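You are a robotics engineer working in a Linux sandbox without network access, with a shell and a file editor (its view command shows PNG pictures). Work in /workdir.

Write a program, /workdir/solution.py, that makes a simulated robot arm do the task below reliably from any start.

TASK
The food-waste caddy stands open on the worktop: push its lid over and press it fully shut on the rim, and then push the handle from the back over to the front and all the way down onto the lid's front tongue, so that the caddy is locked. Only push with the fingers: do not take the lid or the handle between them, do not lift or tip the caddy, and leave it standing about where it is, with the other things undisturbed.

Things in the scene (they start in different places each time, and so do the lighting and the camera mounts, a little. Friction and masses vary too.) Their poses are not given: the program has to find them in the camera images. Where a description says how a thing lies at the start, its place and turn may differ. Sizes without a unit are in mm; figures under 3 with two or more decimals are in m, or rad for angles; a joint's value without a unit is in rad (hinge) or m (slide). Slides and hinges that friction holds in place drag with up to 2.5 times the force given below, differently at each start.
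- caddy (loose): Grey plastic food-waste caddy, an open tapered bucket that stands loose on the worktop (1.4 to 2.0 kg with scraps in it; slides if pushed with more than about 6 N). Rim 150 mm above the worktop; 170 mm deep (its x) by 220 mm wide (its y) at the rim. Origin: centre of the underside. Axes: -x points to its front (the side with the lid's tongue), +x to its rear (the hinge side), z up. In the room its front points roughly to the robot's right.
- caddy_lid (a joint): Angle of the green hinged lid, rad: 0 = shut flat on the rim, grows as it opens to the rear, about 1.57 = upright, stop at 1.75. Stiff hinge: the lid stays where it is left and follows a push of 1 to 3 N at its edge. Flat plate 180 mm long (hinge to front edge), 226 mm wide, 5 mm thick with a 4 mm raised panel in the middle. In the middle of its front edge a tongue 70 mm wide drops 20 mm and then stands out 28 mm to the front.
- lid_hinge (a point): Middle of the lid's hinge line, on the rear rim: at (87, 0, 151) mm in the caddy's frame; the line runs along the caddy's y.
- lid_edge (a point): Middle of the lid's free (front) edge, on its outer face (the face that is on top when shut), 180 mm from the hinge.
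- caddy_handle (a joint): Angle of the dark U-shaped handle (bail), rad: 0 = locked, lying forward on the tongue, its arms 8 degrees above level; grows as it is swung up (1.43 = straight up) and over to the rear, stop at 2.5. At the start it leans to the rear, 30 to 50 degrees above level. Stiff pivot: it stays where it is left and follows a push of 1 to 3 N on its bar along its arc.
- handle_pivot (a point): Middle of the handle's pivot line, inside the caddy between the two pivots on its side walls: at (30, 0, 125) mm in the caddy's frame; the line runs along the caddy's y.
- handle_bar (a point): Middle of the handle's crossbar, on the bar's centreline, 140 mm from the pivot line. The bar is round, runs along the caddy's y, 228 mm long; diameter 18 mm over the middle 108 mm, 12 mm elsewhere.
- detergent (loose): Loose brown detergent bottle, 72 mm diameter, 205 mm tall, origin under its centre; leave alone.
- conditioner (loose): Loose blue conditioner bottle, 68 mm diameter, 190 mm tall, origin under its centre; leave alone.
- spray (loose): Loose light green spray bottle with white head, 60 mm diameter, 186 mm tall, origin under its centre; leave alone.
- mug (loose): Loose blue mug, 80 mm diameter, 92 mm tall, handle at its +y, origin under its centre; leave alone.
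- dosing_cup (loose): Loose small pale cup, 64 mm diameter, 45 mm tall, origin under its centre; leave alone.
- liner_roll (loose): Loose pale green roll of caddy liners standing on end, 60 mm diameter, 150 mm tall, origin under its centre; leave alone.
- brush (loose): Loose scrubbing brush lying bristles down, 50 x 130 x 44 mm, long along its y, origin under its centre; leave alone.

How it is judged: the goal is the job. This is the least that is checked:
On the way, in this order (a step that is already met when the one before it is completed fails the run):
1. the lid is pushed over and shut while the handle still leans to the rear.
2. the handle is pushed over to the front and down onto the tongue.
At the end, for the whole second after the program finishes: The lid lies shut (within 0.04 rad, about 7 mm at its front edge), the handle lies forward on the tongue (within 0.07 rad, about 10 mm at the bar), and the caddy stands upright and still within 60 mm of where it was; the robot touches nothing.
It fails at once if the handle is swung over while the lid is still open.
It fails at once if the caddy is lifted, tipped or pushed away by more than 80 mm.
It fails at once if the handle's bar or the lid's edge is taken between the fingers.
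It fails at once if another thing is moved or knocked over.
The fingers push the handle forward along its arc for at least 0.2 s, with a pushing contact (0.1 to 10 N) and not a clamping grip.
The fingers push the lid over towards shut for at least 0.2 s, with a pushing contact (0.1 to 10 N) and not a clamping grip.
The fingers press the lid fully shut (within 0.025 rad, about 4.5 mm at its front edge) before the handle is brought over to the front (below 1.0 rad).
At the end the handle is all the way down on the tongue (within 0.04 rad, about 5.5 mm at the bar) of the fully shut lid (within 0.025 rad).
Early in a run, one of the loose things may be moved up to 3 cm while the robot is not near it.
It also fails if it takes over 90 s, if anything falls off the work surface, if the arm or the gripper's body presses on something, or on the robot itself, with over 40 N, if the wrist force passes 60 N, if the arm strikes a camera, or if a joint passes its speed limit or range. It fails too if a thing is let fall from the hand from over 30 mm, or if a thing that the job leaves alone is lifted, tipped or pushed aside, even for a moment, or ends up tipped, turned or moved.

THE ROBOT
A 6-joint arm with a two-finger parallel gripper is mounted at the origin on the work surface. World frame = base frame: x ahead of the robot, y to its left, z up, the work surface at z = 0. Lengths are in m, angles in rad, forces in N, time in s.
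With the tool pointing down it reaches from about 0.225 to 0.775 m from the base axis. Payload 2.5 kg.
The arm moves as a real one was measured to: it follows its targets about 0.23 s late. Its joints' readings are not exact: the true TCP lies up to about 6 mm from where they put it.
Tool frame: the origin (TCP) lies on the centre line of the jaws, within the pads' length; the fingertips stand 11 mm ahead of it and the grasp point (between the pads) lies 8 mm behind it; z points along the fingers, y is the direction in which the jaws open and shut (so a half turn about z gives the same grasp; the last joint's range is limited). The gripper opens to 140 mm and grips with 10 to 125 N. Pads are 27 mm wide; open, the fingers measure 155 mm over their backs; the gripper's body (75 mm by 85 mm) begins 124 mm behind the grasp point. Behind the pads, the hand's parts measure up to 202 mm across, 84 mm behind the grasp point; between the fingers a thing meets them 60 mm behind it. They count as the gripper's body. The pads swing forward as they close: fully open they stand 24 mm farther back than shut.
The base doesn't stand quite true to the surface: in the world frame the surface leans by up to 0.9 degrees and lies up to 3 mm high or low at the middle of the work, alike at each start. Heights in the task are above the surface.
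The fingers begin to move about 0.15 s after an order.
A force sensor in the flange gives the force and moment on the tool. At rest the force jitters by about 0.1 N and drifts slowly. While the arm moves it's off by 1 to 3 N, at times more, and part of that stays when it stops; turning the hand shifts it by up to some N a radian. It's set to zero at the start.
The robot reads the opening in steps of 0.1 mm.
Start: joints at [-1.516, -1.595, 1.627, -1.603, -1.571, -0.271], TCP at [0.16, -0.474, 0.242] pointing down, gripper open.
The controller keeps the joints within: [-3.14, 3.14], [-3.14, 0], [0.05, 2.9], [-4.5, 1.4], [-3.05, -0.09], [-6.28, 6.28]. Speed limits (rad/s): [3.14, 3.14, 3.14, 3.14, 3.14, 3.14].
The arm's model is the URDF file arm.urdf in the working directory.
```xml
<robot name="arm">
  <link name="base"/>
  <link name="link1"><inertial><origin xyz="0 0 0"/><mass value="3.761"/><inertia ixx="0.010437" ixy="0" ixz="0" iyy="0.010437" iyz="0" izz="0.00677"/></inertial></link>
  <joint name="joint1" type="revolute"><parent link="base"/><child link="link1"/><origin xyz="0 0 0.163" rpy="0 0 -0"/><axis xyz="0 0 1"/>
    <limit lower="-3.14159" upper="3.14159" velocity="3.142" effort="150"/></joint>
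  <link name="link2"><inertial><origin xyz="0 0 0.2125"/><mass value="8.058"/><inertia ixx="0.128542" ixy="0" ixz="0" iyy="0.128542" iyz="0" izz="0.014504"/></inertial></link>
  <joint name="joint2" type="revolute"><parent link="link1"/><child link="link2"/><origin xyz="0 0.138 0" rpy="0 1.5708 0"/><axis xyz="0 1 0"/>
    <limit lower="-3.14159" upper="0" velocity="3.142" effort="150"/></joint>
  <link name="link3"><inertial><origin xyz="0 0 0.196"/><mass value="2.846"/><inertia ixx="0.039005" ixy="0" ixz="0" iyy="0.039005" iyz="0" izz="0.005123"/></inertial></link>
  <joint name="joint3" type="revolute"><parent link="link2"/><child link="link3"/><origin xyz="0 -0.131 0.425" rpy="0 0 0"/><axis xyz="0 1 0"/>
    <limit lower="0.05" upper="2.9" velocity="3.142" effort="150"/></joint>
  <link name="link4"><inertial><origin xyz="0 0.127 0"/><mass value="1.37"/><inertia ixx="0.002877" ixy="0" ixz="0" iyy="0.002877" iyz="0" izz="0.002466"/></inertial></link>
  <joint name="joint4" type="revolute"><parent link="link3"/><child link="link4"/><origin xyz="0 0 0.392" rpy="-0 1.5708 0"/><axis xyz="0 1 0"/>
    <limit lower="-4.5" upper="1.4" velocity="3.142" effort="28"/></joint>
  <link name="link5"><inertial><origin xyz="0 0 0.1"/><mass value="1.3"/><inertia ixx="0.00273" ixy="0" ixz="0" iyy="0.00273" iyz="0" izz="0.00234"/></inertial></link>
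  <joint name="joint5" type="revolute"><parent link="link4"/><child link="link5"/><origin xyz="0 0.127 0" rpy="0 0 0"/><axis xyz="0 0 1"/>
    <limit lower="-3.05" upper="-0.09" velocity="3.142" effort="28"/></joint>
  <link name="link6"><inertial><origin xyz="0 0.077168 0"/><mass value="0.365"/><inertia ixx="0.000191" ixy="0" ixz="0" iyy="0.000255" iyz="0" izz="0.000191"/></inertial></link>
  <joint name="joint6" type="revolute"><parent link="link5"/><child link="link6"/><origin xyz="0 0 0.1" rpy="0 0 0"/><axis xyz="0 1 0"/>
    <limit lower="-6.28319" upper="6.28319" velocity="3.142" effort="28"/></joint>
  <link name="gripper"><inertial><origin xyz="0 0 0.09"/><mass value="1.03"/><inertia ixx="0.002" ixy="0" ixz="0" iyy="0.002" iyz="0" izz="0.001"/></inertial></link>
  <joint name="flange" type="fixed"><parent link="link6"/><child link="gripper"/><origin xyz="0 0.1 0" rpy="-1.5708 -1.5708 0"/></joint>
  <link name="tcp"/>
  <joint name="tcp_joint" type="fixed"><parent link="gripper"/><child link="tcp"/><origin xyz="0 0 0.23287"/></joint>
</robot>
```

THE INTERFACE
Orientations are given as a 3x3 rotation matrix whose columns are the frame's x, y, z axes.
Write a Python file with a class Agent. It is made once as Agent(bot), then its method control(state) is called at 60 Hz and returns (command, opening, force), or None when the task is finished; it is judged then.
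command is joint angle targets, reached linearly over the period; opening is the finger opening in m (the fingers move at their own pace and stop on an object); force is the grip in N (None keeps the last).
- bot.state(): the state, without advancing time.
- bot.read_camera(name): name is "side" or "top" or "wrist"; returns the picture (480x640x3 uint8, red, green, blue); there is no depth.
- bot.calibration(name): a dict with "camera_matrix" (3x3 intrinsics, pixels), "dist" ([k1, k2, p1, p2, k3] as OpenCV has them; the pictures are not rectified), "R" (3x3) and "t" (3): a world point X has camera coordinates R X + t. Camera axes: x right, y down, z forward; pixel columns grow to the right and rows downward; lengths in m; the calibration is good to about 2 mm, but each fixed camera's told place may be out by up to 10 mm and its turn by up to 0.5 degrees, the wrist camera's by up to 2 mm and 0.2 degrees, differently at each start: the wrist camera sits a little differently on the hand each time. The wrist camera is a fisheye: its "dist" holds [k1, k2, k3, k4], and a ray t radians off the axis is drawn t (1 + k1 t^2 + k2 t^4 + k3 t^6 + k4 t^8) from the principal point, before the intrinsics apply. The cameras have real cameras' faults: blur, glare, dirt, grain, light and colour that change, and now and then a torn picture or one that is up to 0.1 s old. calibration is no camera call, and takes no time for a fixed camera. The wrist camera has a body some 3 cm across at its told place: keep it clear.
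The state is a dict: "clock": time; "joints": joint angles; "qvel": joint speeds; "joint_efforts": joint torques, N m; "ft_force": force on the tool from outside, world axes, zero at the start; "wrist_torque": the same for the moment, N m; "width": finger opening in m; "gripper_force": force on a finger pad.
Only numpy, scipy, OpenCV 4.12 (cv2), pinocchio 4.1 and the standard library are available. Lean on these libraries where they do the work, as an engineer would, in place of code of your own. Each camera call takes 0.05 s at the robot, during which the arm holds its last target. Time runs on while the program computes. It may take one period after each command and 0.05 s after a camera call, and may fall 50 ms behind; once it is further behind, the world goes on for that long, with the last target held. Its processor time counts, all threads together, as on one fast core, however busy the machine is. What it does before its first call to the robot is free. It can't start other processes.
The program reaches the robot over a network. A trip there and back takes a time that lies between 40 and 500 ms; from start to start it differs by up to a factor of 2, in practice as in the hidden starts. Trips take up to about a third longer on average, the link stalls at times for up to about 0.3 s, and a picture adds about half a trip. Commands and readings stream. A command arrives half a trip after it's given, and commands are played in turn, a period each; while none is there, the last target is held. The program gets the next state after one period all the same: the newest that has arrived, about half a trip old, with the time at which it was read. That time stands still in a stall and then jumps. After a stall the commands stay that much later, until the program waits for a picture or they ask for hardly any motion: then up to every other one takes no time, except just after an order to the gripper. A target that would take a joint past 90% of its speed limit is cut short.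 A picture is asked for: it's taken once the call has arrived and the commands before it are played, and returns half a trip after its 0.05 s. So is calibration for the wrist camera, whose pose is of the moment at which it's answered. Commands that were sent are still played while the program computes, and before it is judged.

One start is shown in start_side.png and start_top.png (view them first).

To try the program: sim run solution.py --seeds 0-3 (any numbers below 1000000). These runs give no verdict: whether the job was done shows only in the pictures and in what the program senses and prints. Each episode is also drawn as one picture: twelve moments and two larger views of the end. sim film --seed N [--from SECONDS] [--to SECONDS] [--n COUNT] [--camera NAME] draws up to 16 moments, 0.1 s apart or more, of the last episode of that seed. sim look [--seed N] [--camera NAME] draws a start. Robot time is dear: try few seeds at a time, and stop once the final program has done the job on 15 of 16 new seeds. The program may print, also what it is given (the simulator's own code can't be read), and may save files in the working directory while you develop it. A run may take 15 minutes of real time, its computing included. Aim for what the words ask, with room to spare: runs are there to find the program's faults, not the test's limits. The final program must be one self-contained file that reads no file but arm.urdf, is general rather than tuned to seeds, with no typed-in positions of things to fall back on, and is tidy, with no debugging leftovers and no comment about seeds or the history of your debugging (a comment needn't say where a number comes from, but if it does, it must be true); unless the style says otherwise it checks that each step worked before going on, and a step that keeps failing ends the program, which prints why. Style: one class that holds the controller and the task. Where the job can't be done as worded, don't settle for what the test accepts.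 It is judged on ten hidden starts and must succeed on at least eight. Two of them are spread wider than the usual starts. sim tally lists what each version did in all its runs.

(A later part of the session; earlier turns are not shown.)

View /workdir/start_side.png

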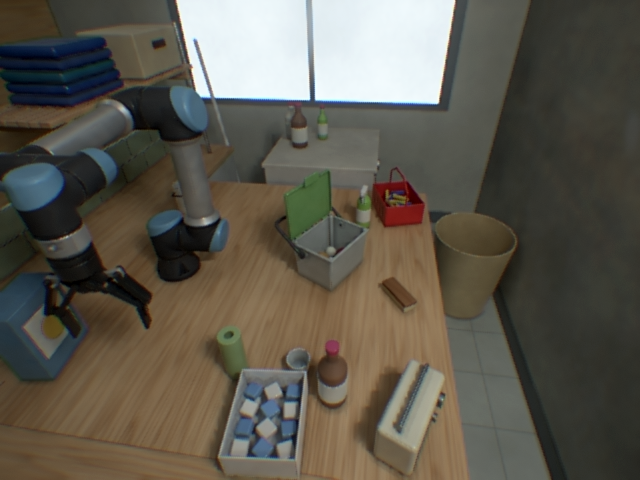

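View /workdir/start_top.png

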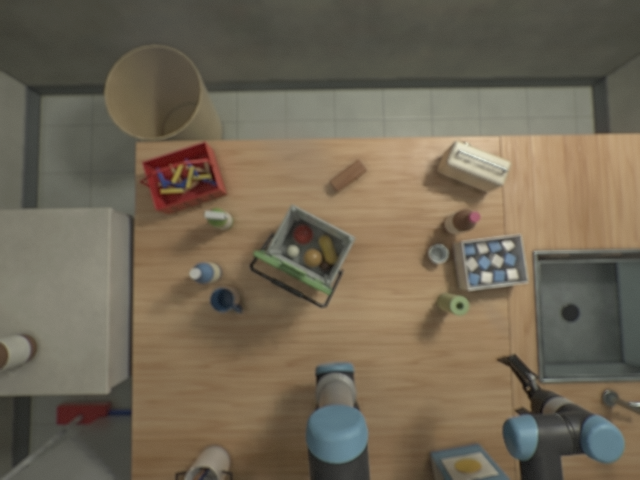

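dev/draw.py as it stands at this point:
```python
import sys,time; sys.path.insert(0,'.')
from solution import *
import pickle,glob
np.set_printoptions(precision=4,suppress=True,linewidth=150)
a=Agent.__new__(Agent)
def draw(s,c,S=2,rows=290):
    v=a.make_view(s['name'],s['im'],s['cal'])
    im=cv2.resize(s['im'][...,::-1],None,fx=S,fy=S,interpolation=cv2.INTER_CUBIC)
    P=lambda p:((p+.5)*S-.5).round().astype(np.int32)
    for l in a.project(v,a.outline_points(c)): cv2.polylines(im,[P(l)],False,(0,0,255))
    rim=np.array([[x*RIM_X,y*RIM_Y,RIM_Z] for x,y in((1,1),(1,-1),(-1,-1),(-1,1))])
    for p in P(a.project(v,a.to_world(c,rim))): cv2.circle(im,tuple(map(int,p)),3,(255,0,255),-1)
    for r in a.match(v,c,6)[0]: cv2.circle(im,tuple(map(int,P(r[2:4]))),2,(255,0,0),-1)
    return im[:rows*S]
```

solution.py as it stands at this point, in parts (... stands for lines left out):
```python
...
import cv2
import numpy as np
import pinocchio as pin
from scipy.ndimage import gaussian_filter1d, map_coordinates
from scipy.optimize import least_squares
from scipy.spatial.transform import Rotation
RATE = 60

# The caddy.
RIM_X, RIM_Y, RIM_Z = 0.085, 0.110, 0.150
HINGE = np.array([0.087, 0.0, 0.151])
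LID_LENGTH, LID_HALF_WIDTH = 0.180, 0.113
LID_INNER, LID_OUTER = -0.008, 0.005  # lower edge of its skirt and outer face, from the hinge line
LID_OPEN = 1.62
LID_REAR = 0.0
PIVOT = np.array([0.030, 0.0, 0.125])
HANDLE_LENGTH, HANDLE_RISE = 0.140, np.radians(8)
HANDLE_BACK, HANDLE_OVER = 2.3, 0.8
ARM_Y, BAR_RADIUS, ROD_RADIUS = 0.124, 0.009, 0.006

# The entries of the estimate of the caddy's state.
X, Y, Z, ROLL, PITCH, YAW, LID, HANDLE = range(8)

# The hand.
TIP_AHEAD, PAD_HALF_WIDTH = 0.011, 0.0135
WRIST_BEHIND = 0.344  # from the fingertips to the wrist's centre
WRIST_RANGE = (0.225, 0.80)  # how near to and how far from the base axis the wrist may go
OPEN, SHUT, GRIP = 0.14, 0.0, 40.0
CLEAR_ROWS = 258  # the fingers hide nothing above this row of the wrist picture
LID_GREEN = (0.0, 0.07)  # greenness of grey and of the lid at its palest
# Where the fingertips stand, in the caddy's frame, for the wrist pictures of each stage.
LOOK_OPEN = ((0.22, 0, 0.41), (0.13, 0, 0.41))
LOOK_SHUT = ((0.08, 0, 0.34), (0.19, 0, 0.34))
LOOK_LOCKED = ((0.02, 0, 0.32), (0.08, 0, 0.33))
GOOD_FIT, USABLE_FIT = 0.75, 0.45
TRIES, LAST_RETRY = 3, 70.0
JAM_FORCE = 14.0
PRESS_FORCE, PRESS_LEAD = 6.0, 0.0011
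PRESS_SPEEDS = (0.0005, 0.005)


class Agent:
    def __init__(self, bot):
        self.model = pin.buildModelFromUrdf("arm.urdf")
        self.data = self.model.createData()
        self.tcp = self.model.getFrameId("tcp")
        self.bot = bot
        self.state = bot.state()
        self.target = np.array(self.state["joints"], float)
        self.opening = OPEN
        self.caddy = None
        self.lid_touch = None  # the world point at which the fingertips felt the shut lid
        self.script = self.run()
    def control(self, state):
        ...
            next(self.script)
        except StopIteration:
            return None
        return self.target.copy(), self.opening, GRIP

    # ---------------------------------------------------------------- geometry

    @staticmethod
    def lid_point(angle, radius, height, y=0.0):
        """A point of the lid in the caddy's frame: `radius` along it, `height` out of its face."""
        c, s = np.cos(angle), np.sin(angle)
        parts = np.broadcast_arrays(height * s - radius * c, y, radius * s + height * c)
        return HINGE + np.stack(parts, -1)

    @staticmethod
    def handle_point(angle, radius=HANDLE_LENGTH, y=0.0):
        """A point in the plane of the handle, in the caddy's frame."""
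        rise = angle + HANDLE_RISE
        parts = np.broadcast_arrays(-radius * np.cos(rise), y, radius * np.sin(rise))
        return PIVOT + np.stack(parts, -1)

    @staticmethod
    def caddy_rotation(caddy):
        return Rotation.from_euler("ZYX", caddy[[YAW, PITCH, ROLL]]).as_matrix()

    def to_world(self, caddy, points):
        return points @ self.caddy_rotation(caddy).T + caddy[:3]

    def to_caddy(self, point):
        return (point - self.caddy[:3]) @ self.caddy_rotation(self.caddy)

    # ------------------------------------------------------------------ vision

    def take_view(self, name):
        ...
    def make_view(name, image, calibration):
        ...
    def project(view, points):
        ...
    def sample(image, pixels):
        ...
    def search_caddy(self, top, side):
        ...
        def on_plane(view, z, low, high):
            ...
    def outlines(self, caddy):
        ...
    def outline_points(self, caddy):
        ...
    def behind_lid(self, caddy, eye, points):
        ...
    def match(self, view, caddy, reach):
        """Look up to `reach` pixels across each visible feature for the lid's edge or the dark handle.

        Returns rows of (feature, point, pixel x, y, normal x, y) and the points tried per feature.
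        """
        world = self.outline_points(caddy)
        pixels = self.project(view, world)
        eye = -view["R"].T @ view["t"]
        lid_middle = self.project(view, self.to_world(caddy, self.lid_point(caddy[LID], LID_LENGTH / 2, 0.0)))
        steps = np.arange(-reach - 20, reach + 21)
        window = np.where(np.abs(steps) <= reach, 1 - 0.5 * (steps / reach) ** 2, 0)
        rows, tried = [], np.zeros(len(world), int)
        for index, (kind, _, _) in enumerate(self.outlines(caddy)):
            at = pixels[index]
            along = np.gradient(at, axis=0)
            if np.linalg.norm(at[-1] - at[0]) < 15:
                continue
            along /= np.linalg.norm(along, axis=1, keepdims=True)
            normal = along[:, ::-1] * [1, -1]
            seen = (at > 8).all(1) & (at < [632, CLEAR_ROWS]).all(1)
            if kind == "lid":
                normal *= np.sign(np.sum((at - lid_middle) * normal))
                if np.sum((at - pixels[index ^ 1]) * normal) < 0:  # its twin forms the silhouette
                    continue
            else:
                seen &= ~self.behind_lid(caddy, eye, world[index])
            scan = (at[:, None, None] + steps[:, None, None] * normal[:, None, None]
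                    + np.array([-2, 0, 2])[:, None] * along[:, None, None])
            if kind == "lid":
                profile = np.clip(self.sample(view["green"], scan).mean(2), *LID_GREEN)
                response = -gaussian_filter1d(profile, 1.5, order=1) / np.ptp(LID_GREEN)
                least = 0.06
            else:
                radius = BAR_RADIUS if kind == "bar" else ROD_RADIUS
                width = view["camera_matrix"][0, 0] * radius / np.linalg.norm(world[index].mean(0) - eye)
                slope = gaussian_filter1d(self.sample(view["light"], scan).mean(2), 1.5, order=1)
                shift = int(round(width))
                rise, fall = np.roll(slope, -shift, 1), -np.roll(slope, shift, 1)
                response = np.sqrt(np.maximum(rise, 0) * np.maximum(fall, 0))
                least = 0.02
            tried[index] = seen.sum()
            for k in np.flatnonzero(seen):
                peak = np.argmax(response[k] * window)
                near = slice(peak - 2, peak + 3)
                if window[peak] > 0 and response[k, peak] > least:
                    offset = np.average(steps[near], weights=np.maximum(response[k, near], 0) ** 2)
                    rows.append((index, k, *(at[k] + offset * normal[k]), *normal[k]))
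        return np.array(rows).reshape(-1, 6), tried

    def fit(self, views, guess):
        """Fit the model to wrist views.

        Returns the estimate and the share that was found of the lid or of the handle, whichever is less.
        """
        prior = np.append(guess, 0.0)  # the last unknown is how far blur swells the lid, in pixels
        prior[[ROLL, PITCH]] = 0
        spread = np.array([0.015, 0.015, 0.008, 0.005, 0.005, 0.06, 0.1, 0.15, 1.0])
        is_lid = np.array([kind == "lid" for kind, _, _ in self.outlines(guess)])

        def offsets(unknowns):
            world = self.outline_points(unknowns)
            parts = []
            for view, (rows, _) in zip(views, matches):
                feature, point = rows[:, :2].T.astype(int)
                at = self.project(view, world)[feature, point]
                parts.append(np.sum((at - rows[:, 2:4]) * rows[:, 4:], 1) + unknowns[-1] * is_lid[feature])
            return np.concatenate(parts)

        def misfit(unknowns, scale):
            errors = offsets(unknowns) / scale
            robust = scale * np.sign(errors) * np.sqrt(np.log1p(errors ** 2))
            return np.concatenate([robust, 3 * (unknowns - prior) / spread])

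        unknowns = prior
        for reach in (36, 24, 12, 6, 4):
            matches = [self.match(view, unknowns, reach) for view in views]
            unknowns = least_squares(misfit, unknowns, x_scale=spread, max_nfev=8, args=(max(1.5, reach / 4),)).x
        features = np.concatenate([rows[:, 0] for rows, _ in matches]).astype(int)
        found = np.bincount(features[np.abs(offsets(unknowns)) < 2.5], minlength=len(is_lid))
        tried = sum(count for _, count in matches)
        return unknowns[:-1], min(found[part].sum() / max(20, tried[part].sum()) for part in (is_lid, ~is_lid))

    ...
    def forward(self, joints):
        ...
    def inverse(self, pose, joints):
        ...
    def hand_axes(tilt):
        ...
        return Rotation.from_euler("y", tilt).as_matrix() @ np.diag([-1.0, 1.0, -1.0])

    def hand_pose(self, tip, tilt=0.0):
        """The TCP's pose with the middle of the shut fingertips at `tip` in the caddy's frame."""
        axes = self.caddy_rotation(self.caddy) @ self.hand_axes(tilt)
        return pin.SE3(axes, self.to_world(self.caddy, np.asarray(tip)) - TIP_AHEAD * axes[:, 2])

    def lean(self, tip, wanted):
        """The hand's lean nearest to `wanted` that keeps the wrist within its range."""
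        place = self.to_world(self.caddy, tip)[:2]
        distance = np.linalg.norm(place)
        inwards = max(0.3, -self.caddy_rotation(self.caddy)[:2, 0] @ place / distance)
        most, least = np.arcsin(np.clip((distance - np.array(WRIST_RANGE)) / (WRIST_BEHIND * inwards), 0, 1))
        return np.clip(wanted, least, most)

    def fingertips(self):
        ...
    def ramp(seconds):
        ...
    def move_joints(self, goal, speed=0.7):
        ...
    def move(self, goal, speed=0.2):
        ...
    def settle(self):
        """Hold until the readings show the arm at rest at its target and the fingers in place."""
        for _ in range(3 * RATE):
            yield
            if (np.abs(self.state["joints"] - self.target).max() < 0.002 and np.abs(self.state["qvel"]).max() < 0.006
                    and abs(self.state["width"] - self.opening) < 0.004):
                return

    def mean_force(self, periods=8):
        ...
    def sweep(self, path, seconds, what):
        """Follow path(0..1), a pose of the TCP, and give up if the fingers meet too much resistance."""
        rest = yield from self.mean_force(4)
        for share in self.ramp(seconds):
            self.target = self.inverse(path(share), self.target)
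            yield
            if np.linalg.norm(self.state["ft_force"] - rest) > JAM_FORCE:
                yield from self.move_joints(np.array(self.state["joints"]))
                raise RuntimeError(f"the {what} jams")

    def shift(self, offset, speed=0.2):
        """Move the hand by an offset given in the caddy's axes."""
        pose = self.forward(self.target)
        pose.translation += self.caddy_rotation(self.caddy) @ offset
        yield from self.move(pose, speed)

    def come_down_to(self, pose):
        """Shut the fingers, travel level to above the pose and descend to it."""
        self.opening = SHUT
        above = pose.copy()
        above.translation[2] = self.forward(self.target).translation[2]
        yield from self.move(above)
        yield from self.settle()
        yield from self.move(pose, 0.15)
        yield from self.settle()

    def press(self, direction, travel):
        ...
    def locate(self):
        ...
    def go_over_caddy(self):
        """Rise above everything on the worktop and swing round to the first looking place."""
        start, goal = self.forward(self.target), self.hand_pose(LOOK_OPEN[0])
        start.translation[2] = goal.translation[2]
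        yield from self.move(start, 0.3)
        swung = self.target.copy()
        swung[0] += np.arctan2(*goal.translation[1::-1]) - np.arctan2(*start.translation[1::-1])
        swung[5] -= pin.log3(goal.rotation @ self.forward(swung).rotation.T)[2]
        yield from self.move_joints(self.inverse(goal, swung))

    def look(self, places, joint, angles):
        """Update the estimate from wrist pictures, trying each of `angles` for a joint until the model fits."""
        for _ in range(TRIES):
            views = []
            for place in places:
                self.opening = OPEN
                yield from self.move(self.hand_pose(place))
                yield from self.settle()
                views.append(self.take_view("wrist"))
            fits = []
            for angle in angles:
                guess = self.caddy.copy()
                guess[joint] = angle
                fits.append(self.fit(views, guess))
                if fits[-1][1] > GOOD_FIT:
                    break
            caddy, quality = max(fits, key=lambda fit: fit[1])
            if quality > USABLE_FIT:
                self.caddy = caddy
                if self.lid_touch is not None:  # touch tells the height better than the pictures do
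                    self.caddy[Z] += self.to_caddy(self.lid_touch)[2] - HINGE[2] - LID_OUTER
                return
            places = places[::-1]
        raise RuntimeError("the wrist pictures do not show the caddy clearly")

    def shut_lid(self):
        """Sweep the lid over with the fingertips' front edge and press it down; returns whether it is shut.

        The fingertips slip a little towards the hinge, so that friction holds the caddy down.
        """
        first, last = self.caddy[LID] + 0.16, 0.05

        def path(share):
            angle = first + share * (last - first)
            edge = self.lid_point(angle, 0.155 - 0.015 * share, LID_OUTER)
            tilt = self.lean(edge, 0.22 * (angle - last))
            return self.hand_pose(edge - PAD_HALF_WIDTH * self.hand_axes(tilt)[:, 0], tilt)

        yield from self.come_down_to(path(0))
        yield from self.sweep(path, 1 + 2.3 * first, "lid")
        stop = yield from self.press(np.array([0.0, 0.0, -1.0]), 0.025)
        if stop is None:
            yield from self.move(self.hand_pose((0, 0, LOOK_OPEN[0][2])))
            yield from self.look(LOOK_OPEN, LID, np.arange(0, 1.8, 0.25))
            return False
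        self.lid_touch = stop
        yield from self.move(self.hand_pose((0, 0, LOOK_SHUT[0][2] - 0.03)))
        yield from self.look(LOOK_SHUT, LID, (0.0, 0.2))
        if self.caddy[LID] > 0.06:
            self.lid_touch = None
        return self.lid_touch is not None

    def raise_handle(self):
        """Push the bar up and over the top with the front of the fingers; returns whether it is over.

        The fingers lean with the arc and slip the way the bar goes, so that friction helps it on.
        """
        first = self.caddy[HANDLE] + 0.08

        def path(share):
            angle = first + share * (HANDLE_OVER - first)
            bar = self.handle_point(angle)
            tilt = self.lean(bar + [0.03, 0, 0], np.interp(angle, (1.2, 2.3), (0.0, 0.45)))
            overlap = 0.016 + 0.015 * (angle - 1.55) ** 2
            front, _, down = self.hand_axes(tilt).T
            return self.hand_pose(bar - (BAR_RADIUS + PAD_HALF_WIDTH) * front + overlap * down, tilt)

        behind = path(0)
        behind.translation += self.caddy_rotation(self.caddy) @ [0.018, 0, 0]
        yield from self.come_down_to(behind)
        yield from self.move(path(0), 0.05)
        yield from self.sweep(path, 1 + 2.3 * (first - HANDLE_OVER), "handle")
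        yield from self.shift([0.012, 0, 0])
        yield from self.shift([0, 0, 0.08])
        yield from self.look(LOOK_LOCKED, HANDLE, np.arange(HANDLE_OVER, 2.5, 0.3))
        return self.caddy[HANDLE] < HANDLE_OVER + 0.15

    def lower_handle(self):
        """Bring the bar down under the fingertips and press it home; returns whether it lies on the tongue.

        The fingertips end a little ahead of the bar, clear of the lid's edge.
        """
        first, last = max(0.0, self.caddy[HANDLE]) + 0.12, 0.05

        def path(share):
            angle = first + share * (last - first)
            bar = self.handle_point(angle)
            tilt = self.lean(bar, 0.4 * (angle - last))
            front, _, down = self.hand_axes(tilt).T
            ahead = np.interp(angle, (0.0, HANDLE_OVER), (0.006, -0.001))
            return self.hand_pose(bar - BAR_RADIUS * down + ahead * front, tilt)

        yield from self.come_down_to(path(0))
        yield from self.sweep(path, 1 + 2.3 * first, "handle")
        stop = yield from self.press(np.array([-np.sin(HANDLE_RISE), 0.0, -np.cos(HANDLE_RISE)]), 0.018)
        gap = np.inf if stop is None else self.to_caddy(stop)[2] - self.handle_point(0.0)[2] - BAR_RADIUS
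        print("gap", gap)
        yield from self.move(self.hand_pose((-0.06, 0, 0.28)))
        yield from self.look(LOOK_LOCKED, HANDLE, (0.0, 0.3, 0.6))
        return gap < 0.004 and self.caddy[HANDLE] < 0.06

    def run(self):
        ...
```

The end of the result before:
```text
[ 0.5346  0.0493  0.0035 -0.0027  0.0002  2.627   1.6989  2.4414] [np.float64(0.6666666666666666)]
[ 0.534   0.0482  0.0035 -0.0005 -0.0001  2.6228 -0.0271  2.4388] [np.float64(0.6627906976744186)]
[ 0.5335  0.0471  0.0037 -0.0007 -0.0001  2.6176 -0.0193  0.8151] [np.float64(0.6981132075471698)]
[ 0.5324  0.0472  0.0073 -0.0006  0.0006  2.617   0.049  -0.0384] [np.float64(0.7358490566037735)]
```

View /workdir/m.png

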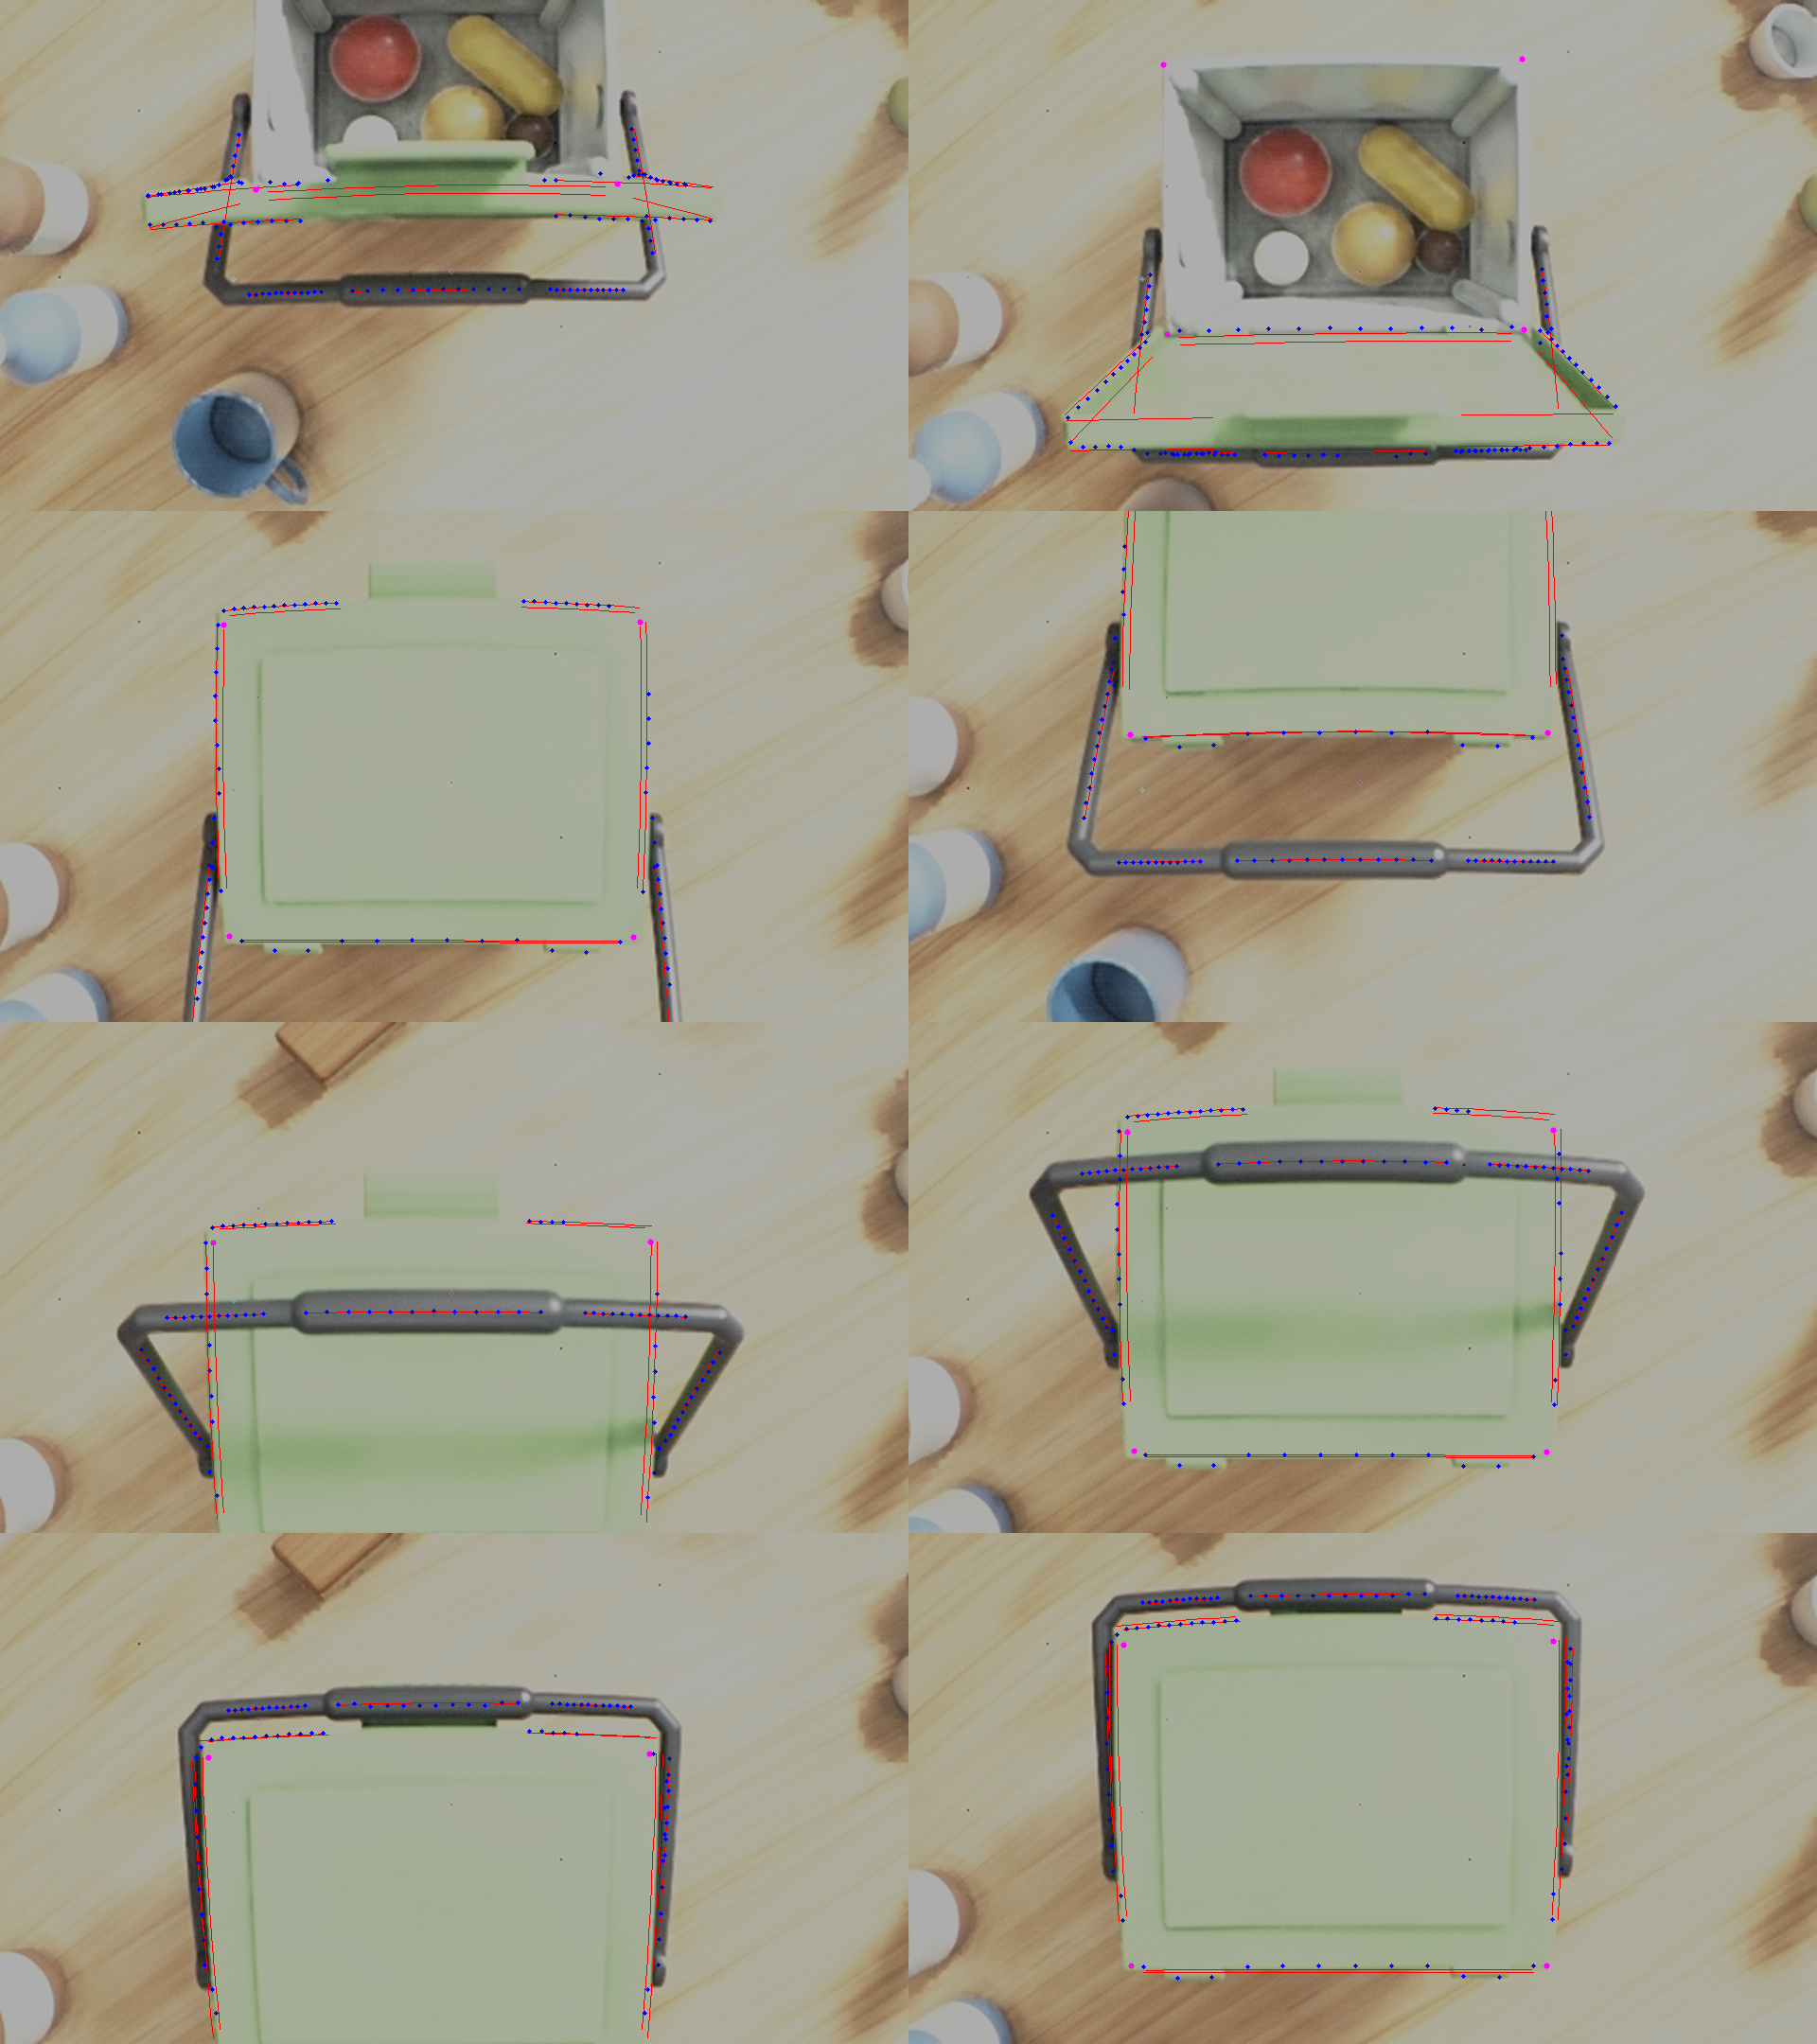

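```bash
cd /workdir; python3 - <<'EOF'
s=open('solution.py').read()
def rep(a,b):
    global s
    assert a in s,a
    s=s.replace(a,b)
rep("""                profile = np.clip(self.sample(view["green"], scan).mean(2), *LID_GREEN)
                response = -gaussian_filter1d(profile, 1.5, order=1) / np.ptp(LID_GREEN)
""","""                profile = self.sample(view["green"], scan).mean(2)
                level = np.clip(profile.max(1, keepdims=True), *LID_GREEN)
                response = -gaussian_filter1d(np.clip(profile / level, 0, 1), 1.5, order=1)
""")
rep("        is_lid = np.array(","        if self.lid_touch is not None:\n            prior[LID], spread[LID] = 0.0, 0.003\n        is_lid = np.array(")
rep("LID_REAR = 0.0\n",""); rep("LID_REAR","0.0")
rep("""                if self.lid_touch is not None:  # touch tells the height better than the pictures do
                    self.caddy[Z] += self.to_caddy(self.lid_touch)[2] - HINGE[2] - LID_OUTER
                return
""","""                self.level_with_touch()
                return
""")
rep("""    def shut_lid(self):""","""    def level_with_touch(self):
        \"\"\"Take the caddy's height from where the fingertips felt the shut lid, once they have.\"\"\"
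        if self.lid_touch is not None:
            self.caddy[Z] += self.to_caddy(self.lid_touch)[2] - HINGE[2] - LID_OUTER

    def shut_lid(self):""")
rep("""        self.lid_touch = stop
        yield from self.move(self.hand_pose((0, 0, LOOK_SHUT[0][2] - 0.03)))
        yield from self.look(LOOK_SHUT, LID, (0.0, 0.2))
        if self.caddy[LID] > 0.06:
            self.lid_touch = None
        return self.lid_touch is not None
""","""        yield from self.move(self.hand_pose((0, 0, ABOVE_HANDLE)))
        yield from self.look(LOOK_SHUT, LID, (0.0, 0.2))
        if self.caddy[LID] > SEEN_HOME:
            return False
        self.lid_touch = stop
        self.level_with_touch()
        return True
""")
rep("self.hand_pose((-0.06, 0, 0.28))","self.hand_pose((-0.06, 0, ABOVE_HANDLE))")
rep("""        print("gap", gap)\n""","")
rep("return gap < 0.004 and self.caddy[HANDLE] < 0.06","""print(f"Handle pressed: stop {1000 * gap:+.1f} mm from the locked height, seen at {self.caddy[HANDLE]:.3f} rad.")
        return gap < FELT_HOME and self.caddy[HANDLE] < SEEN_HOME""")
rep("""        if self.caddy[LID] > SEEN_HOME:""","""        print(f"Lid pressed: firm stop, seen at {self.caddy[LID]:.3f} rad.")
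        if self.caddy[LID] > SEEN_HOME:""")
rep("""        for share in self.ramp(seconds):
            self.target = self.inverse(path(share), self.target)
            yield
            if np.linalg.norm(self.state["ft_force"] - rest) > JAM_FORCE:
                yield from self.move_joints(np.array(self.state["joints"]))
""","""        passed = []
        for share in self.ramp(seconds):
            self.target = self.inverse(path(share), self.target)
            passed.append(self.target)
            yield
            if np.linalg.norm(self.state["ft_force"] - rest) > JAM_FORCE:
                yield from self.move_joints(passed[max(0, len(passed) - RATE)])
""")
rep("and give up if the fingers meet too much resistance.","and back off and give up if the force grows too large.")
rep("""            if (np.abs(self.state["joints"] - self.target).max() < 0.002 and np.abs(self.state["qvel"]).max() < 0.006
                    and abs(self.state["width"] - self.opening) < 0.004):
                return""","""            arrived = np.abs(self.state["joints"] - self.target).max() < 0.001
            still = np.abs(self.state["qvel"]).max() < 0.006
            if arrived and still and abs(self.state["width"] - self.opening) < 0.004:
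                return""")
i=s.index("# The hand."); j=s.index("class Agent")
s=s[:i]+'''# The hand.
TIP_AHEAD, PAD_HALF_WIDTH = 0.011, 0.0135
WRIST_BEHIND = 0.344  # from the fingertips to the wrist's centre
WRIST_RANGE = (0.225, 0.80)  # how near to and how far from the base axis the wrist may go
OPEN, SHUT, GRIP = 0.14, 0.0, 40.0

# Looking. The places are those of the fingertips, in the caddy's frame.
LOOK_OPEN = ((0.22, 0, 0.41), (0.13, 0, 0.41))
LOOK_SHUT = ((0.08, 0, 0.34), (0.19, 0, 0.34))
LOOK_FRONT = ((0.08, 0, 0.33), (0.02, 0, 0.32))
ABOVE_HANDLE = 0.30  # a height that clears the handle at any angle
CLEAR_ROWS = 258  # the fingers hide nothing above this row of the wrist picture
LID_GREEN = (0.025, 0.07)  # the greenness taken as fully lid: in glare, and otherwise
GOOD_FIT, USABLE_FIT = 0.65, 0.4

# Pushing and checking.
JAM_FORCE, PRESS_FORCE = 14.0, 6.0
PRESS_LEAD, PRESS_SPEEDS = 0.0011, (0.0006, 0.005)
SEEN_HOME = 0.07  # rad: the most that lid or handle may read in the pictures when pressed home
FELT_HOME = 0.003  # the most that the bar may stop above its locked height
TRIES, LAST_RETRY = 3, 70.0


'''+s[j:]
s=s.replace("LOOK_LOCKED","LOOK_FRONT")
rep("HANDLE_BACK, HANDLE_OVER = 2.3, 0.8","HANDLE_BACK = 2.3\nHANDLE_OVER = 0.8  # from this angle on, the bar is pushed from above")
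open('solution.py','w').write(s)
EOF
sed -i 's/^a=Agent.__new__(Agent)/a=Agent.__new__(Agent); a.lid_touch=None/' dev/draw.py
cat > dev/stress.py <<'EOF'
from draw import *
rng=np.random.default_rng(0)
for f in sorted(glob.glob('data/r_*'))[int(sys.argv[1]):]:
    shots,log,fits=pickle.load(open(f,'rb'))
    e=[np.abs(st['joints']-q).max() for (q,st,c,n),(q2,s2,c2,n2) in zip(log,log[1:]) if n.endswith('press/mean_force') and n2.endswith('press')]
    seen=[];res=[]
    for ids,g,c,q,ar,k in fits:
        if ids in seen: continue
        a.lid_touch=None if len(seen)<2 else 1; seen.append(ids)
        V=[a.make_view('wrist',shots[i]['im'],shots[i]['cal']) for i in ids]
        c,q=a.fit(V,g); print(c,round(q,2))
        if len(seen)>1: continue
        for n in range(10):
            g=c.copy(); g[:2]+=rng.uniform(-.018,.018,2); g[2:5]=0; g[5]+=rng.uniform(-.07,.07); g[7]=2.3; F=[]
            for l in (1.62,1.48,1.75,1.34):
                g[6]=l; F.append(a.fit(V,g))
                if F[-1][1]>GOOD_FIT: break
            c2,q2=max(F,key=lambda x:x[1]); res.append('%d:%.0fmm/%.2f/%.2f q%.2f'%(len(F),1e3*np.linalg.norm((c2-c)[:3]),c2[6]-c[6],c2[7]-c[7],q2))
    print(f,np.round(e,5),res)
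EOF
python3 dev/stress.py 0
cat > dev/reach.py <<'EOF'
from draw import *
import io,contextlib,solution
class Bot:
    def state(s): return dict(joints=np.array([-1.516,-1.595,1.627,-1.603,-1.571,-0.271]),qvel=np.zeros(6),ft_force=np.zeros(3),width=.14,clock=0)
class A(Agent):
    def locate(s): s.caddy=s.true.copy(); yield
    def take_view(s,n): return None
    def fit(s,v,g): return np.r_[s.true[:6],g[6:] if s.n else s.true[6:]],setattr(s,'n',1) or 1
for x in (.46,.5,.7,.73):
  for y,yaw in ((0,0),(.2,-60),(-.2,60),(.2,15),(.2,60),(-.2,-60)):
    b=A(Bot()); b.n=0; b.true=np.array([x,y,0,0,0,np.pi+np.radians(yaw),1.75,2.48]); st=Bot().state(); Q=[]
    with contextlib.redirect_stdout(io.StringIO()) as o:
      while True:
        r=b.control(st)
        if r is None: break
        Q.append(r[0]); st=dict(st,joints=r[0],width=r[1],clock=len(Q)/60)
        if b.caddy is not None:
            p=b.to_caddy(b.forward(r[0]).act(np.array([0,0,.011]))); st['ft_force']=np.array([0,0,9.*(p[2]<(.156 if p[0]>-.09 else .1535) and p[0]<0)])
    Q=np.array(Q); print(x,y,yaw,'t%.0f'%(len(Q)/60),'vmax %.2f'%(abs(np.diff(Q,axis=0)).max()*60),Q.min(0).round(1),Q.max(0).round(1),o.getvalue().split('\n')[-2][:50])
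EOF
python3 dev/reach.py
```

```text
[ 0.6339  0.1096  0.001  -0.0013  0.0002 -2.8207  1.6223  2.244 ] 0.8
[ 0.6368  0.1099  0.0059 -0.      0.0001 -2.8221  0.004   2.2798] 0.85
data/r_219456415.pkl [] ['1:0mm/-0.00/-0.00 q0.80', '1:0mm/-0.00/-0.00 q0.80', '1:0mm/-0.00/-0.00 q0.80', '1:0mm/0.00/0.00 q0.80', '1:0mm/-0.00/-0.00 q0.80', '1:0mm/-0.00/-0.00 q0.80', '1:0mm/0.00/-0.00 q0.80', '1:0mm/-0.00/-0.00 q0.80', '1:0mm/-0.00/-0.00 q0.80', '1:0mm/0.00/0.00 q0.80']
[ 0.5757 -0.0791  0.0031 -0.0021  0.0001  2.6829  1.6728  2.3839] 0.78
[ 0.575  -0.0797  0.0025 -0.0002 -0.0001  2.6804 -0.0154  2.3754] 0.85
[ 0.5736 -0.0802  0.008  -0.0004  0.0003  2.6809  0.0001 -0.0442] 0.87
data/r_219680918.pkl [0.0002 0.0004] ['1:0mm/-0.00/-0.00 q0.78', '1:0mm/-0.00/-0.00 q0.78', '1:0mm/-0.00/-0.00 q0.79', '1:0mm/-0.00/-0.00 q0.79', '1:0mm/-0.00/-0.00 q0.78', '1:0mm/-0.00/0.00 q0.78', '1:0mm/-0.00/-0.00 q0.79', '1:0mm/-0.00/-0.00 q0.79', '1:0mm/-0.00/-0.00 q0.78', '1:0mm/-0.00/-0.00 q0.78']
[ 0.5347  0.0491  0.0036 -0.0031  0.0002  2.626   1.7001  2.4436] 0.75
[ 0.5339  0.0483  0.0031 -0.0006  0.      2.6221 -0.0165  2.4361] 0.79
[ 0.5332  0.0473  0.0034 -0.0007 -0.0006  2.6165 -0.0003  0.813 ] 0.9
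[ 0.5325  0.0479  0.0096 -0.0003  0.0003  2.617   0.     -0.0476] 0.74
data/r_220022898.pkl [0.0003 0.0003 0.001  0.0006 0.0007 0.0005 0.0006] ['1:0mm/0.00/0.00 q0.76', '1:0mm/0.00/0.00 q0.75', '1:0mm/-0.00/-0.00 q0.72', '1:0mm/-0.00/-0.01 q0.72', '1:0mm/-0.00/-0.00 q0.73', '1:0mm/-0.00/-0.00 q0.72', '1:0mm/0.00/0.00 q0.76', '1:0mm/-0.00/-0.00 q0.76', '1:0mm/-0.00/-0.00 q0.72', '1:0mm/0.00/0.00 q0.76']
0.46 0 0 t38 vmax 0.91 [-1.5 -2.4  1.1 -1.9 -1.6 -0.7] [-0.2 -1.4  2.3 -1.  -1.3 -0.2] The lid is shut and the handle lies on the tongue.
0.46 0.2 -60 t41 vmax 0.91 [-1.5 -1.6  1.  -1.8 -2.  -0.3] [ 0.8 -1.4  1.8 -1.1 -1.6  1.9] The lid is shut and the handle lies on the tongue.
0.46 -0.2 60 t41 vmax 0.91 [-1.5 -1.6  0.9 -1.8 -1.6 -2.4] [-0.5 -1.4  1.8 -0.8 -1.2 -0.3] The lid is shut and the handle lies on the tongue.
0.46 0.2 15 t40 vmax 0.91 [-1.5 -2.4  1.1 -2.  -1.6 -0.3] [ 0.2 -1.3  2.4 -1.  -1.4 -0.1] The lid is shut and the handle lies on the tongue.
0.46 0.2 60 t40 vmax 0.91 [-1.5 -2.1  1.1 -1.8 -1.6 -1.8] [ 0.3 -1.3  2.3 -1.1 -1.1 -0.3] The lid is shut and the handle lies on the tongue.
0.46 -0.2 -60 t39 vmax 0.91 [-1.5 -2.1  1.1 -2.2 -1.9 -0.3] [-0.2 -1.3  2.3 -1.1 -1.6  0.8] The lid is shut and the handle lies on the tongue.
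0.5 0 0 t39 vmax 0.91 [-1.5 -2.4  1.1 -2.  -1.6 -0.6] [-0.2 -1.3  2.4 -1.  -1.3 -0.2] The lid is shut and the handle lies on the tongue.
0.5 0.2 -60 t41 vmax 0.91 [-1.5 -1.6  0.9 -1.8 -2.  -0.3] [ 0.7 -1.3  1.7 -1.1 -1.6  1.8] The lid is shut and the handle lies on the tongue.
0.5 -0.2 60 t40 vmax 0.91 [-1.5 -1.6  0.8 -1.8 -1.6 -2.3] [-0.4 -1.3  1.7 -0.9 -1.2 -0.3] The lid is shut and the handle lies on the tongue.
0.5 0.2 15 t40 vmax 0.91 [-1.5 -2.4  1.1 -2.1 -1.6 -0.3] [ 0.2 -1.2  2.4 -1.1 -1.4 -0.1] The lid is shut and the handle lies on the tongue.
0.5 0.2 60 t40 vmax 0.91 [-1.5 -2.   1.1 -1.8 -1.6 -1.7] [ 0.3 -1.3  2.2 -1.1 -1.1 -0.3] The lid is shut and the handle lies on the tongue.
0.5 -0.2 -60 t40 vmax 0.91 [-1.5 -2.   1.1 -2.2 -1.9 -0.3] [-0.1 -1.3  2.3 -1.1 -1.6  0.9] The lid is shut and the handle lies on the tongue.
0.7 0 0 t40 vmax 1.01 [-1.5 -1.9  0.3 -2.4 -1.6 -0.3] [-0.2 -0.8  2.2 -1.1 -1.4 -0.2] The lid is shut and the handle lies on the tongue.
0.7 0.2 -60 t1 vmax 0.91 [-1.5 -1.6  1.1 -1.6 -1.6 -0.3] [-1.5 -1.5  1.6 -1.1 -1.6 -0.3] Stopped: the arm cannot reach [0.59  0.391 0.421].
0.7 -0.2 60 t1 vmax 0.91 [-1.5 -1.6  1.1 -1.6 -1.6 -0.3] [-1.5 -1.5  1.6 -1.1 -1.6 -0.3] Stopped: the arm cannot reach [ 0.59  -0.391  0.42
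0.7 0.2 15 t38 vmax 3.06 [-1.5 -1.8  0.1 -2.5 -1.6 -0.3] [ 0.1 -0.6  2.2 -1.1 -1.4 -0.2] Stopped: the arm cannot reach [0.769 0.219 0.285].
0.7 0.2 60 t38 vmax 1.14 [-1.5 -1.6  0.1 -2.  -1.6 -1.4] [ 0.2 -0.7  1.8 -1.  -1.1 -0.3] Stopped: the arm cannot reach [0.73  0.252 0.311].
0.7 -0.2 -60 t38 vmax 1.15 [-1.5 -1.6  0.1 -2.3 -1.9 -0.3] [-0.1 -0.7  1.8 -1.  -1.6  0.9] Stopped: the arm cannot reach [ 0.73  -0.252  0.31
0.73 0 0 t38 vmax 3.09 [-1.5 -1.8  0.1 -2.4 -1.6 -0.3] [-0.2 -0.6  2.2 -1.1 -1.4 -0.2] Stopped: the arm cannot reach [0.803 0.    0.282].
0.73 0.2 -60 t1 vmax 0.91 [-1.5 -1.6  1.1 -1.6 -1.6 -0.3] [-1.5 -1.5  1.6 -1.1 -1.6 -0.3] Stopped: the arm cannot reach [0.62  0.391 0.421].
0.73 -0.2 60 t1 vmax 0.91 [-1.5 -1.6  1.1 -1.6 -1.6 -0.3] [-1.5 -1.5  1.6 -1.1 -1.6 -0.3] Stopped: the arm cannot reach [ 0.62  -0.391  0.42
0.73 0.2 15 t38 vmax 3.78 [-1.5 -1.8  0.1 -2.5 -1.6 -0.3] [ 0.1 -0.6  2.1 -1.  -1.4 -0.2] Stopped: the arm cannot reach [0.809 0.221 0.26 ].
0.73 0.2 60 t38 vmax 4.37 [-1.5 -1.6  0.1 -2.  -1.6 -1.4] [ 0.2 -0.6  1.7 -0.9 -1.1 -0.3] Stopped: the arm cannot reach [0.769 0.267 0.272].
0.73 -0.2 -60 t38 vmax 3.60 [-1.5 -1.6  0.1 -2.2 -1.9 -0.3] [-0.1 -0.6  1.7 -0.9 -1.6  0.9] Stopped: the arm cannot reach [ 0.769 -0.267  0.27
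```

```bash
cd /workdir; python3 - <<'EOF'
s=open('solution.py').read()
def rep(a,b):
    global s
    assert a in s,a
    s=s.replace(a,b)
rep("WRIST_RANGE = (0.225, 0.80)  # how near to and how far from the base axis the wrist may go","WRIST_NEAREST = 0.225  # to the base axis\nSHOULDER_Z, ARM_SPAN, WRIST_AHEAD, WRIST_ASIDE = 0.163, 0.79, 0.1, 0.134  # the span leaves the elbow bent")
rep('''    def lean(self''','''    @staticmethod
    def wrist_farthest(height):
        """How far from the base axis the wrist's centre may go at this height."""
        return np.hypot(np.sqrt(ARM_SPAN ** 2 - (height - SHOULDER_Z) ** 2) + WRIST_AHEAD, WRIST_ASIDE)

    def within_reach(self, pose):
        """A pose in free space, drawn towards the base if the arm would have to stretch for it."""
        wrist = pose.act(np.array([0, 0, TIP_AHEAD - WRIST_BEHIND]))
        excess = max(0.0, 1 - self.wrist_farthest(wrist[2]) / np.linalg.norm(wrist[:2]))
        return pin.SE3(pose.rotation, pose.translation - excess * wrist * [1, 1, 0])

    def hover_pose(self, tip):
        return self.within_reach(self.hand_pose(tip))

    def lean(self''')
rep('''        place = self.to_world(self.caddy, tip)[:2]
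        distance = np.linalg.norm(place)
        inwards = max(0.3, -self.caddy_rotation(self.caddy)[:2, 0] @ place / distance)
        most, least = np.arcsin(np.clip((distance - np.array(WRIST_RANGE)) / (WRIST_BEHIND * inwards), 0, 1))
''','''        place = self.to_world(self.caddy, tip)
        distance = np.linalg.norm(place[:2])
        inwards = max(0.3, -self.caddy_rotation(self.caddy)[:2, 0] @ place[:2] / distance)
        limits = np.array([WRIST_NEAREST, self.wrist_farthest(place[2] + WRIST_BEHIND)])
        most, least = np.arcsin(np.clip((distance - limits) / (WRIST_BEHIND * inwards), 0, 0.5))
''')
rep("self.hand_pose(LOOK_OPEN[0])","self.hover_pose(LOOK_OPEN[0])")
rep("self.hand_pose(place)","self.hover_pose(place)")
rep("self.move(self.hand_pose((","self.move(self.hover_pose((")
rep("self.move(above)","self.move(self.within_reach(above))")
rep("self.move(pose, speed)","self.move(self.within_reach(pose))")
rep("def shift(self, offset, speed=0.2):","def shift(self, offset):")
rep("max() < 0.001\n","max() < 0.0015\n")
open('solution.py','w').write(s)
EOF
python3 dev/reach.py
```

```text
0.46 0 0 t38 vmax 0.91 [-1.5 -2.4  1.1 -1.9 -1.6 -0.7] [-0.2 -1.4  2.3 -1.  -1.3 -0.2] The lid is shut and the handle lies on the tongue.
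0.46 0.2 -60 t41 vmax 0.91 [-1.5 -1.6  1.  -1.8 -2.  -0.3] [ 0.8 -1.4  1.8 -1.1 -1.6  1.9] The lid is shut and the handle lies on the tongue.
0.46 -0.2 60 t41 vmax 0.91 [-1.5 -1.6  0.9 -1.8 -1.6 -2.4] [-0.5 -1.4  1.8 -0.8 -1.2 -0.3] The lid is shut and the handle lies on the tongue.
0.46 0.2 15 t40 vmax 0.91 [-1.5 -2.4  1.1 -2.  -1.6 -0.3] [ 0.2 -1.3  2.4 -1.  -1.4 -0.1] The lid is shut and the handle lies on the tongue.
0.46 0.2 60 t40 vmax 0.91 [-1.5 -2.1  1.1 -1.8 -1.6 -1.8] [ 0.3 -1.3  2.3 -1.1 -1.1 -0.3] The lid is shut and the handle lies on the tongue.
0.46 -0.2 -60 t39 vmax 0.91 [-1.5 -2.1  1.1 -2.2 -1.9 -0.3] [-0.2 -1.3  2.3 -1.1 -1.6  0.8] The lid is shut and the handle lies on the tongue.
0.5 0 0 t39 vmax 0.91 [-1.5 -2.4  1.1 -2.  -1.6 -0.6] [-0.2 -1.3  2.4 -1.  -1.3 -0.2] The lid is shut and the handle lies on the tongue.
0.5 0.2 -60 t41 vmax 0.91 [-1.5 -1.6  0.9 -1.8 -2.  -0.3] [ 0.7 -1.3  1.7 -1.1 -1.6  1.8] The lid is shut and the handle lies on the tongue.
0.5 -0.2 60 t40 vmax 0.91 [-1.5 -1.6  0.8 -1.8 -1.6 -2.3] [-0.4 -1.3  1.7 -0.9 -1.2 -0.3] The lid is shut and the handle lies on the tongue.
0.5 0.2 15 t40 vmax 0.91 [-1.5 -2.4  1.1 -2.1 -1.6 -0.3] [ 0.2 -1.2  2.4 -1.1 -1.4 -0.1] The lid is shut and the handle lies on the tongue.
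0.5 0.2 60 t40 vmax 0.91 [-1.5 -2.   1.1 -1.8 -1.6 -1.7] [ 0.3 -1.3  2.2 -1.1 -1.1 -0.3] The lid is shut and the handle lies on the tongue.
0.5 -0.2 -60 t40 vmax 0.91 [-1.5 -2.   1.1 -2.2 -1.9 -0.3] [-0.1 -1.3  2.3 -1.1 -1.6  0.9] The lid is shut and the handle lies on the tongue.
0.7 0 0 t40 vmax 0.94 [-1.5 -1.9  0.5 -2.4 -1.6 -0.3] [-0.2 -0.7  2.2 -1.1 -1.4 -0.2] The lid is shut and the handle lies on the tongue.
0.7 0.2 -60 t41 vmax 0.91 [-1.5 -1.6  0.5 -1.7 -2.  -0.3] [ 0.6 -0.9  1.6 -1.  -1.6  1.6] The lid is shut and the handle lies on the tongue.
0.7 -0.2 60 t40 vmax 0.91 [-1.5 -1.6  0.4 -1.6 -1.6 -2. ] [-0.3 -0.9  1.6 -0.8 -1.2 -0.3] The lid is shut and the handle lies on the tongue.
0.7 0.2 15 t40 vmax 1.03 [-1.5 -1.8  0.4 -2.5 -1.6 -0.3] [ 0.1 -0.6  2.2 -1.1 -1.4 -0.1] The lid is shut and the handle lies on the tongue.
0.7 0.2 60 t40 vmax 0.91 [-1.5 -1.6  0.5 -2.  -1.6 -1.4] [ 0.2 -0.7  1.8 -1.  -1.1 -0.3] The lid is shut and the handle lies on the tongue.
0.7 -0.2 -60 t40 vmax 0.91 [-1.5 -1.6  0.5 -2.3 -1.9 -0.3] [-0.1 -0.7  1.8 -1.  -1.6  0.9] The lid is shut and the handle lies on the tongue.
0.73 0 0 t40 vmax 1.04 [-1.5 -1.8  0.4 -2.4 -1.6 -0.3] [-0.2 -0.6  2.2 -1.1 -1.4 -0.2] The lid is shut and the handle lies on the tongue.
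0.73 0.2 -60 t41 vmax 0.91 [-1.5 -1.6  0.5 -1.7 -2.  -0.3] [ 0.5 -0.8  1.6 -1.  -1.6  1.6] The lid is shut and the handle lies on the tongue.
0.73 -0.2 60 t40 vmax 0.91 [-1.5 -1.6  0.4 -1.6 -1.6 -2. ] [-0.3 -0.8  1.6 -0.8 -1.1 -0.3] The lid is shut and the handle lies on the tongue.
0.73 0.2 15 t40 vmax 1.15 [-1.5 -1.8  0.5 -2.5 -1.6 -0.3] [ 0.1 -0.7  2.1 -1.  -1.4 -0.2] The lid is shut and the handle lies on the tongue.
0.73 0.2 60 t39 vmax 0.91 [-1.5 -1.6  0.4 -2.  -1.6 -1.4] [ 0.2 -0.7  1.7 -1.  -1.1 -0.3] The lid is shut and the handle lies on the tongue.
0.73 -0.2 -60 t39 vmax 0.91 [-1.5 -1.6  0.5 -2.2 -1.9 -0.3] [-0.1 -0.7  1.7 -1.  -1.6  0.9] The lid is shut and the handle lies on the tongue.
```

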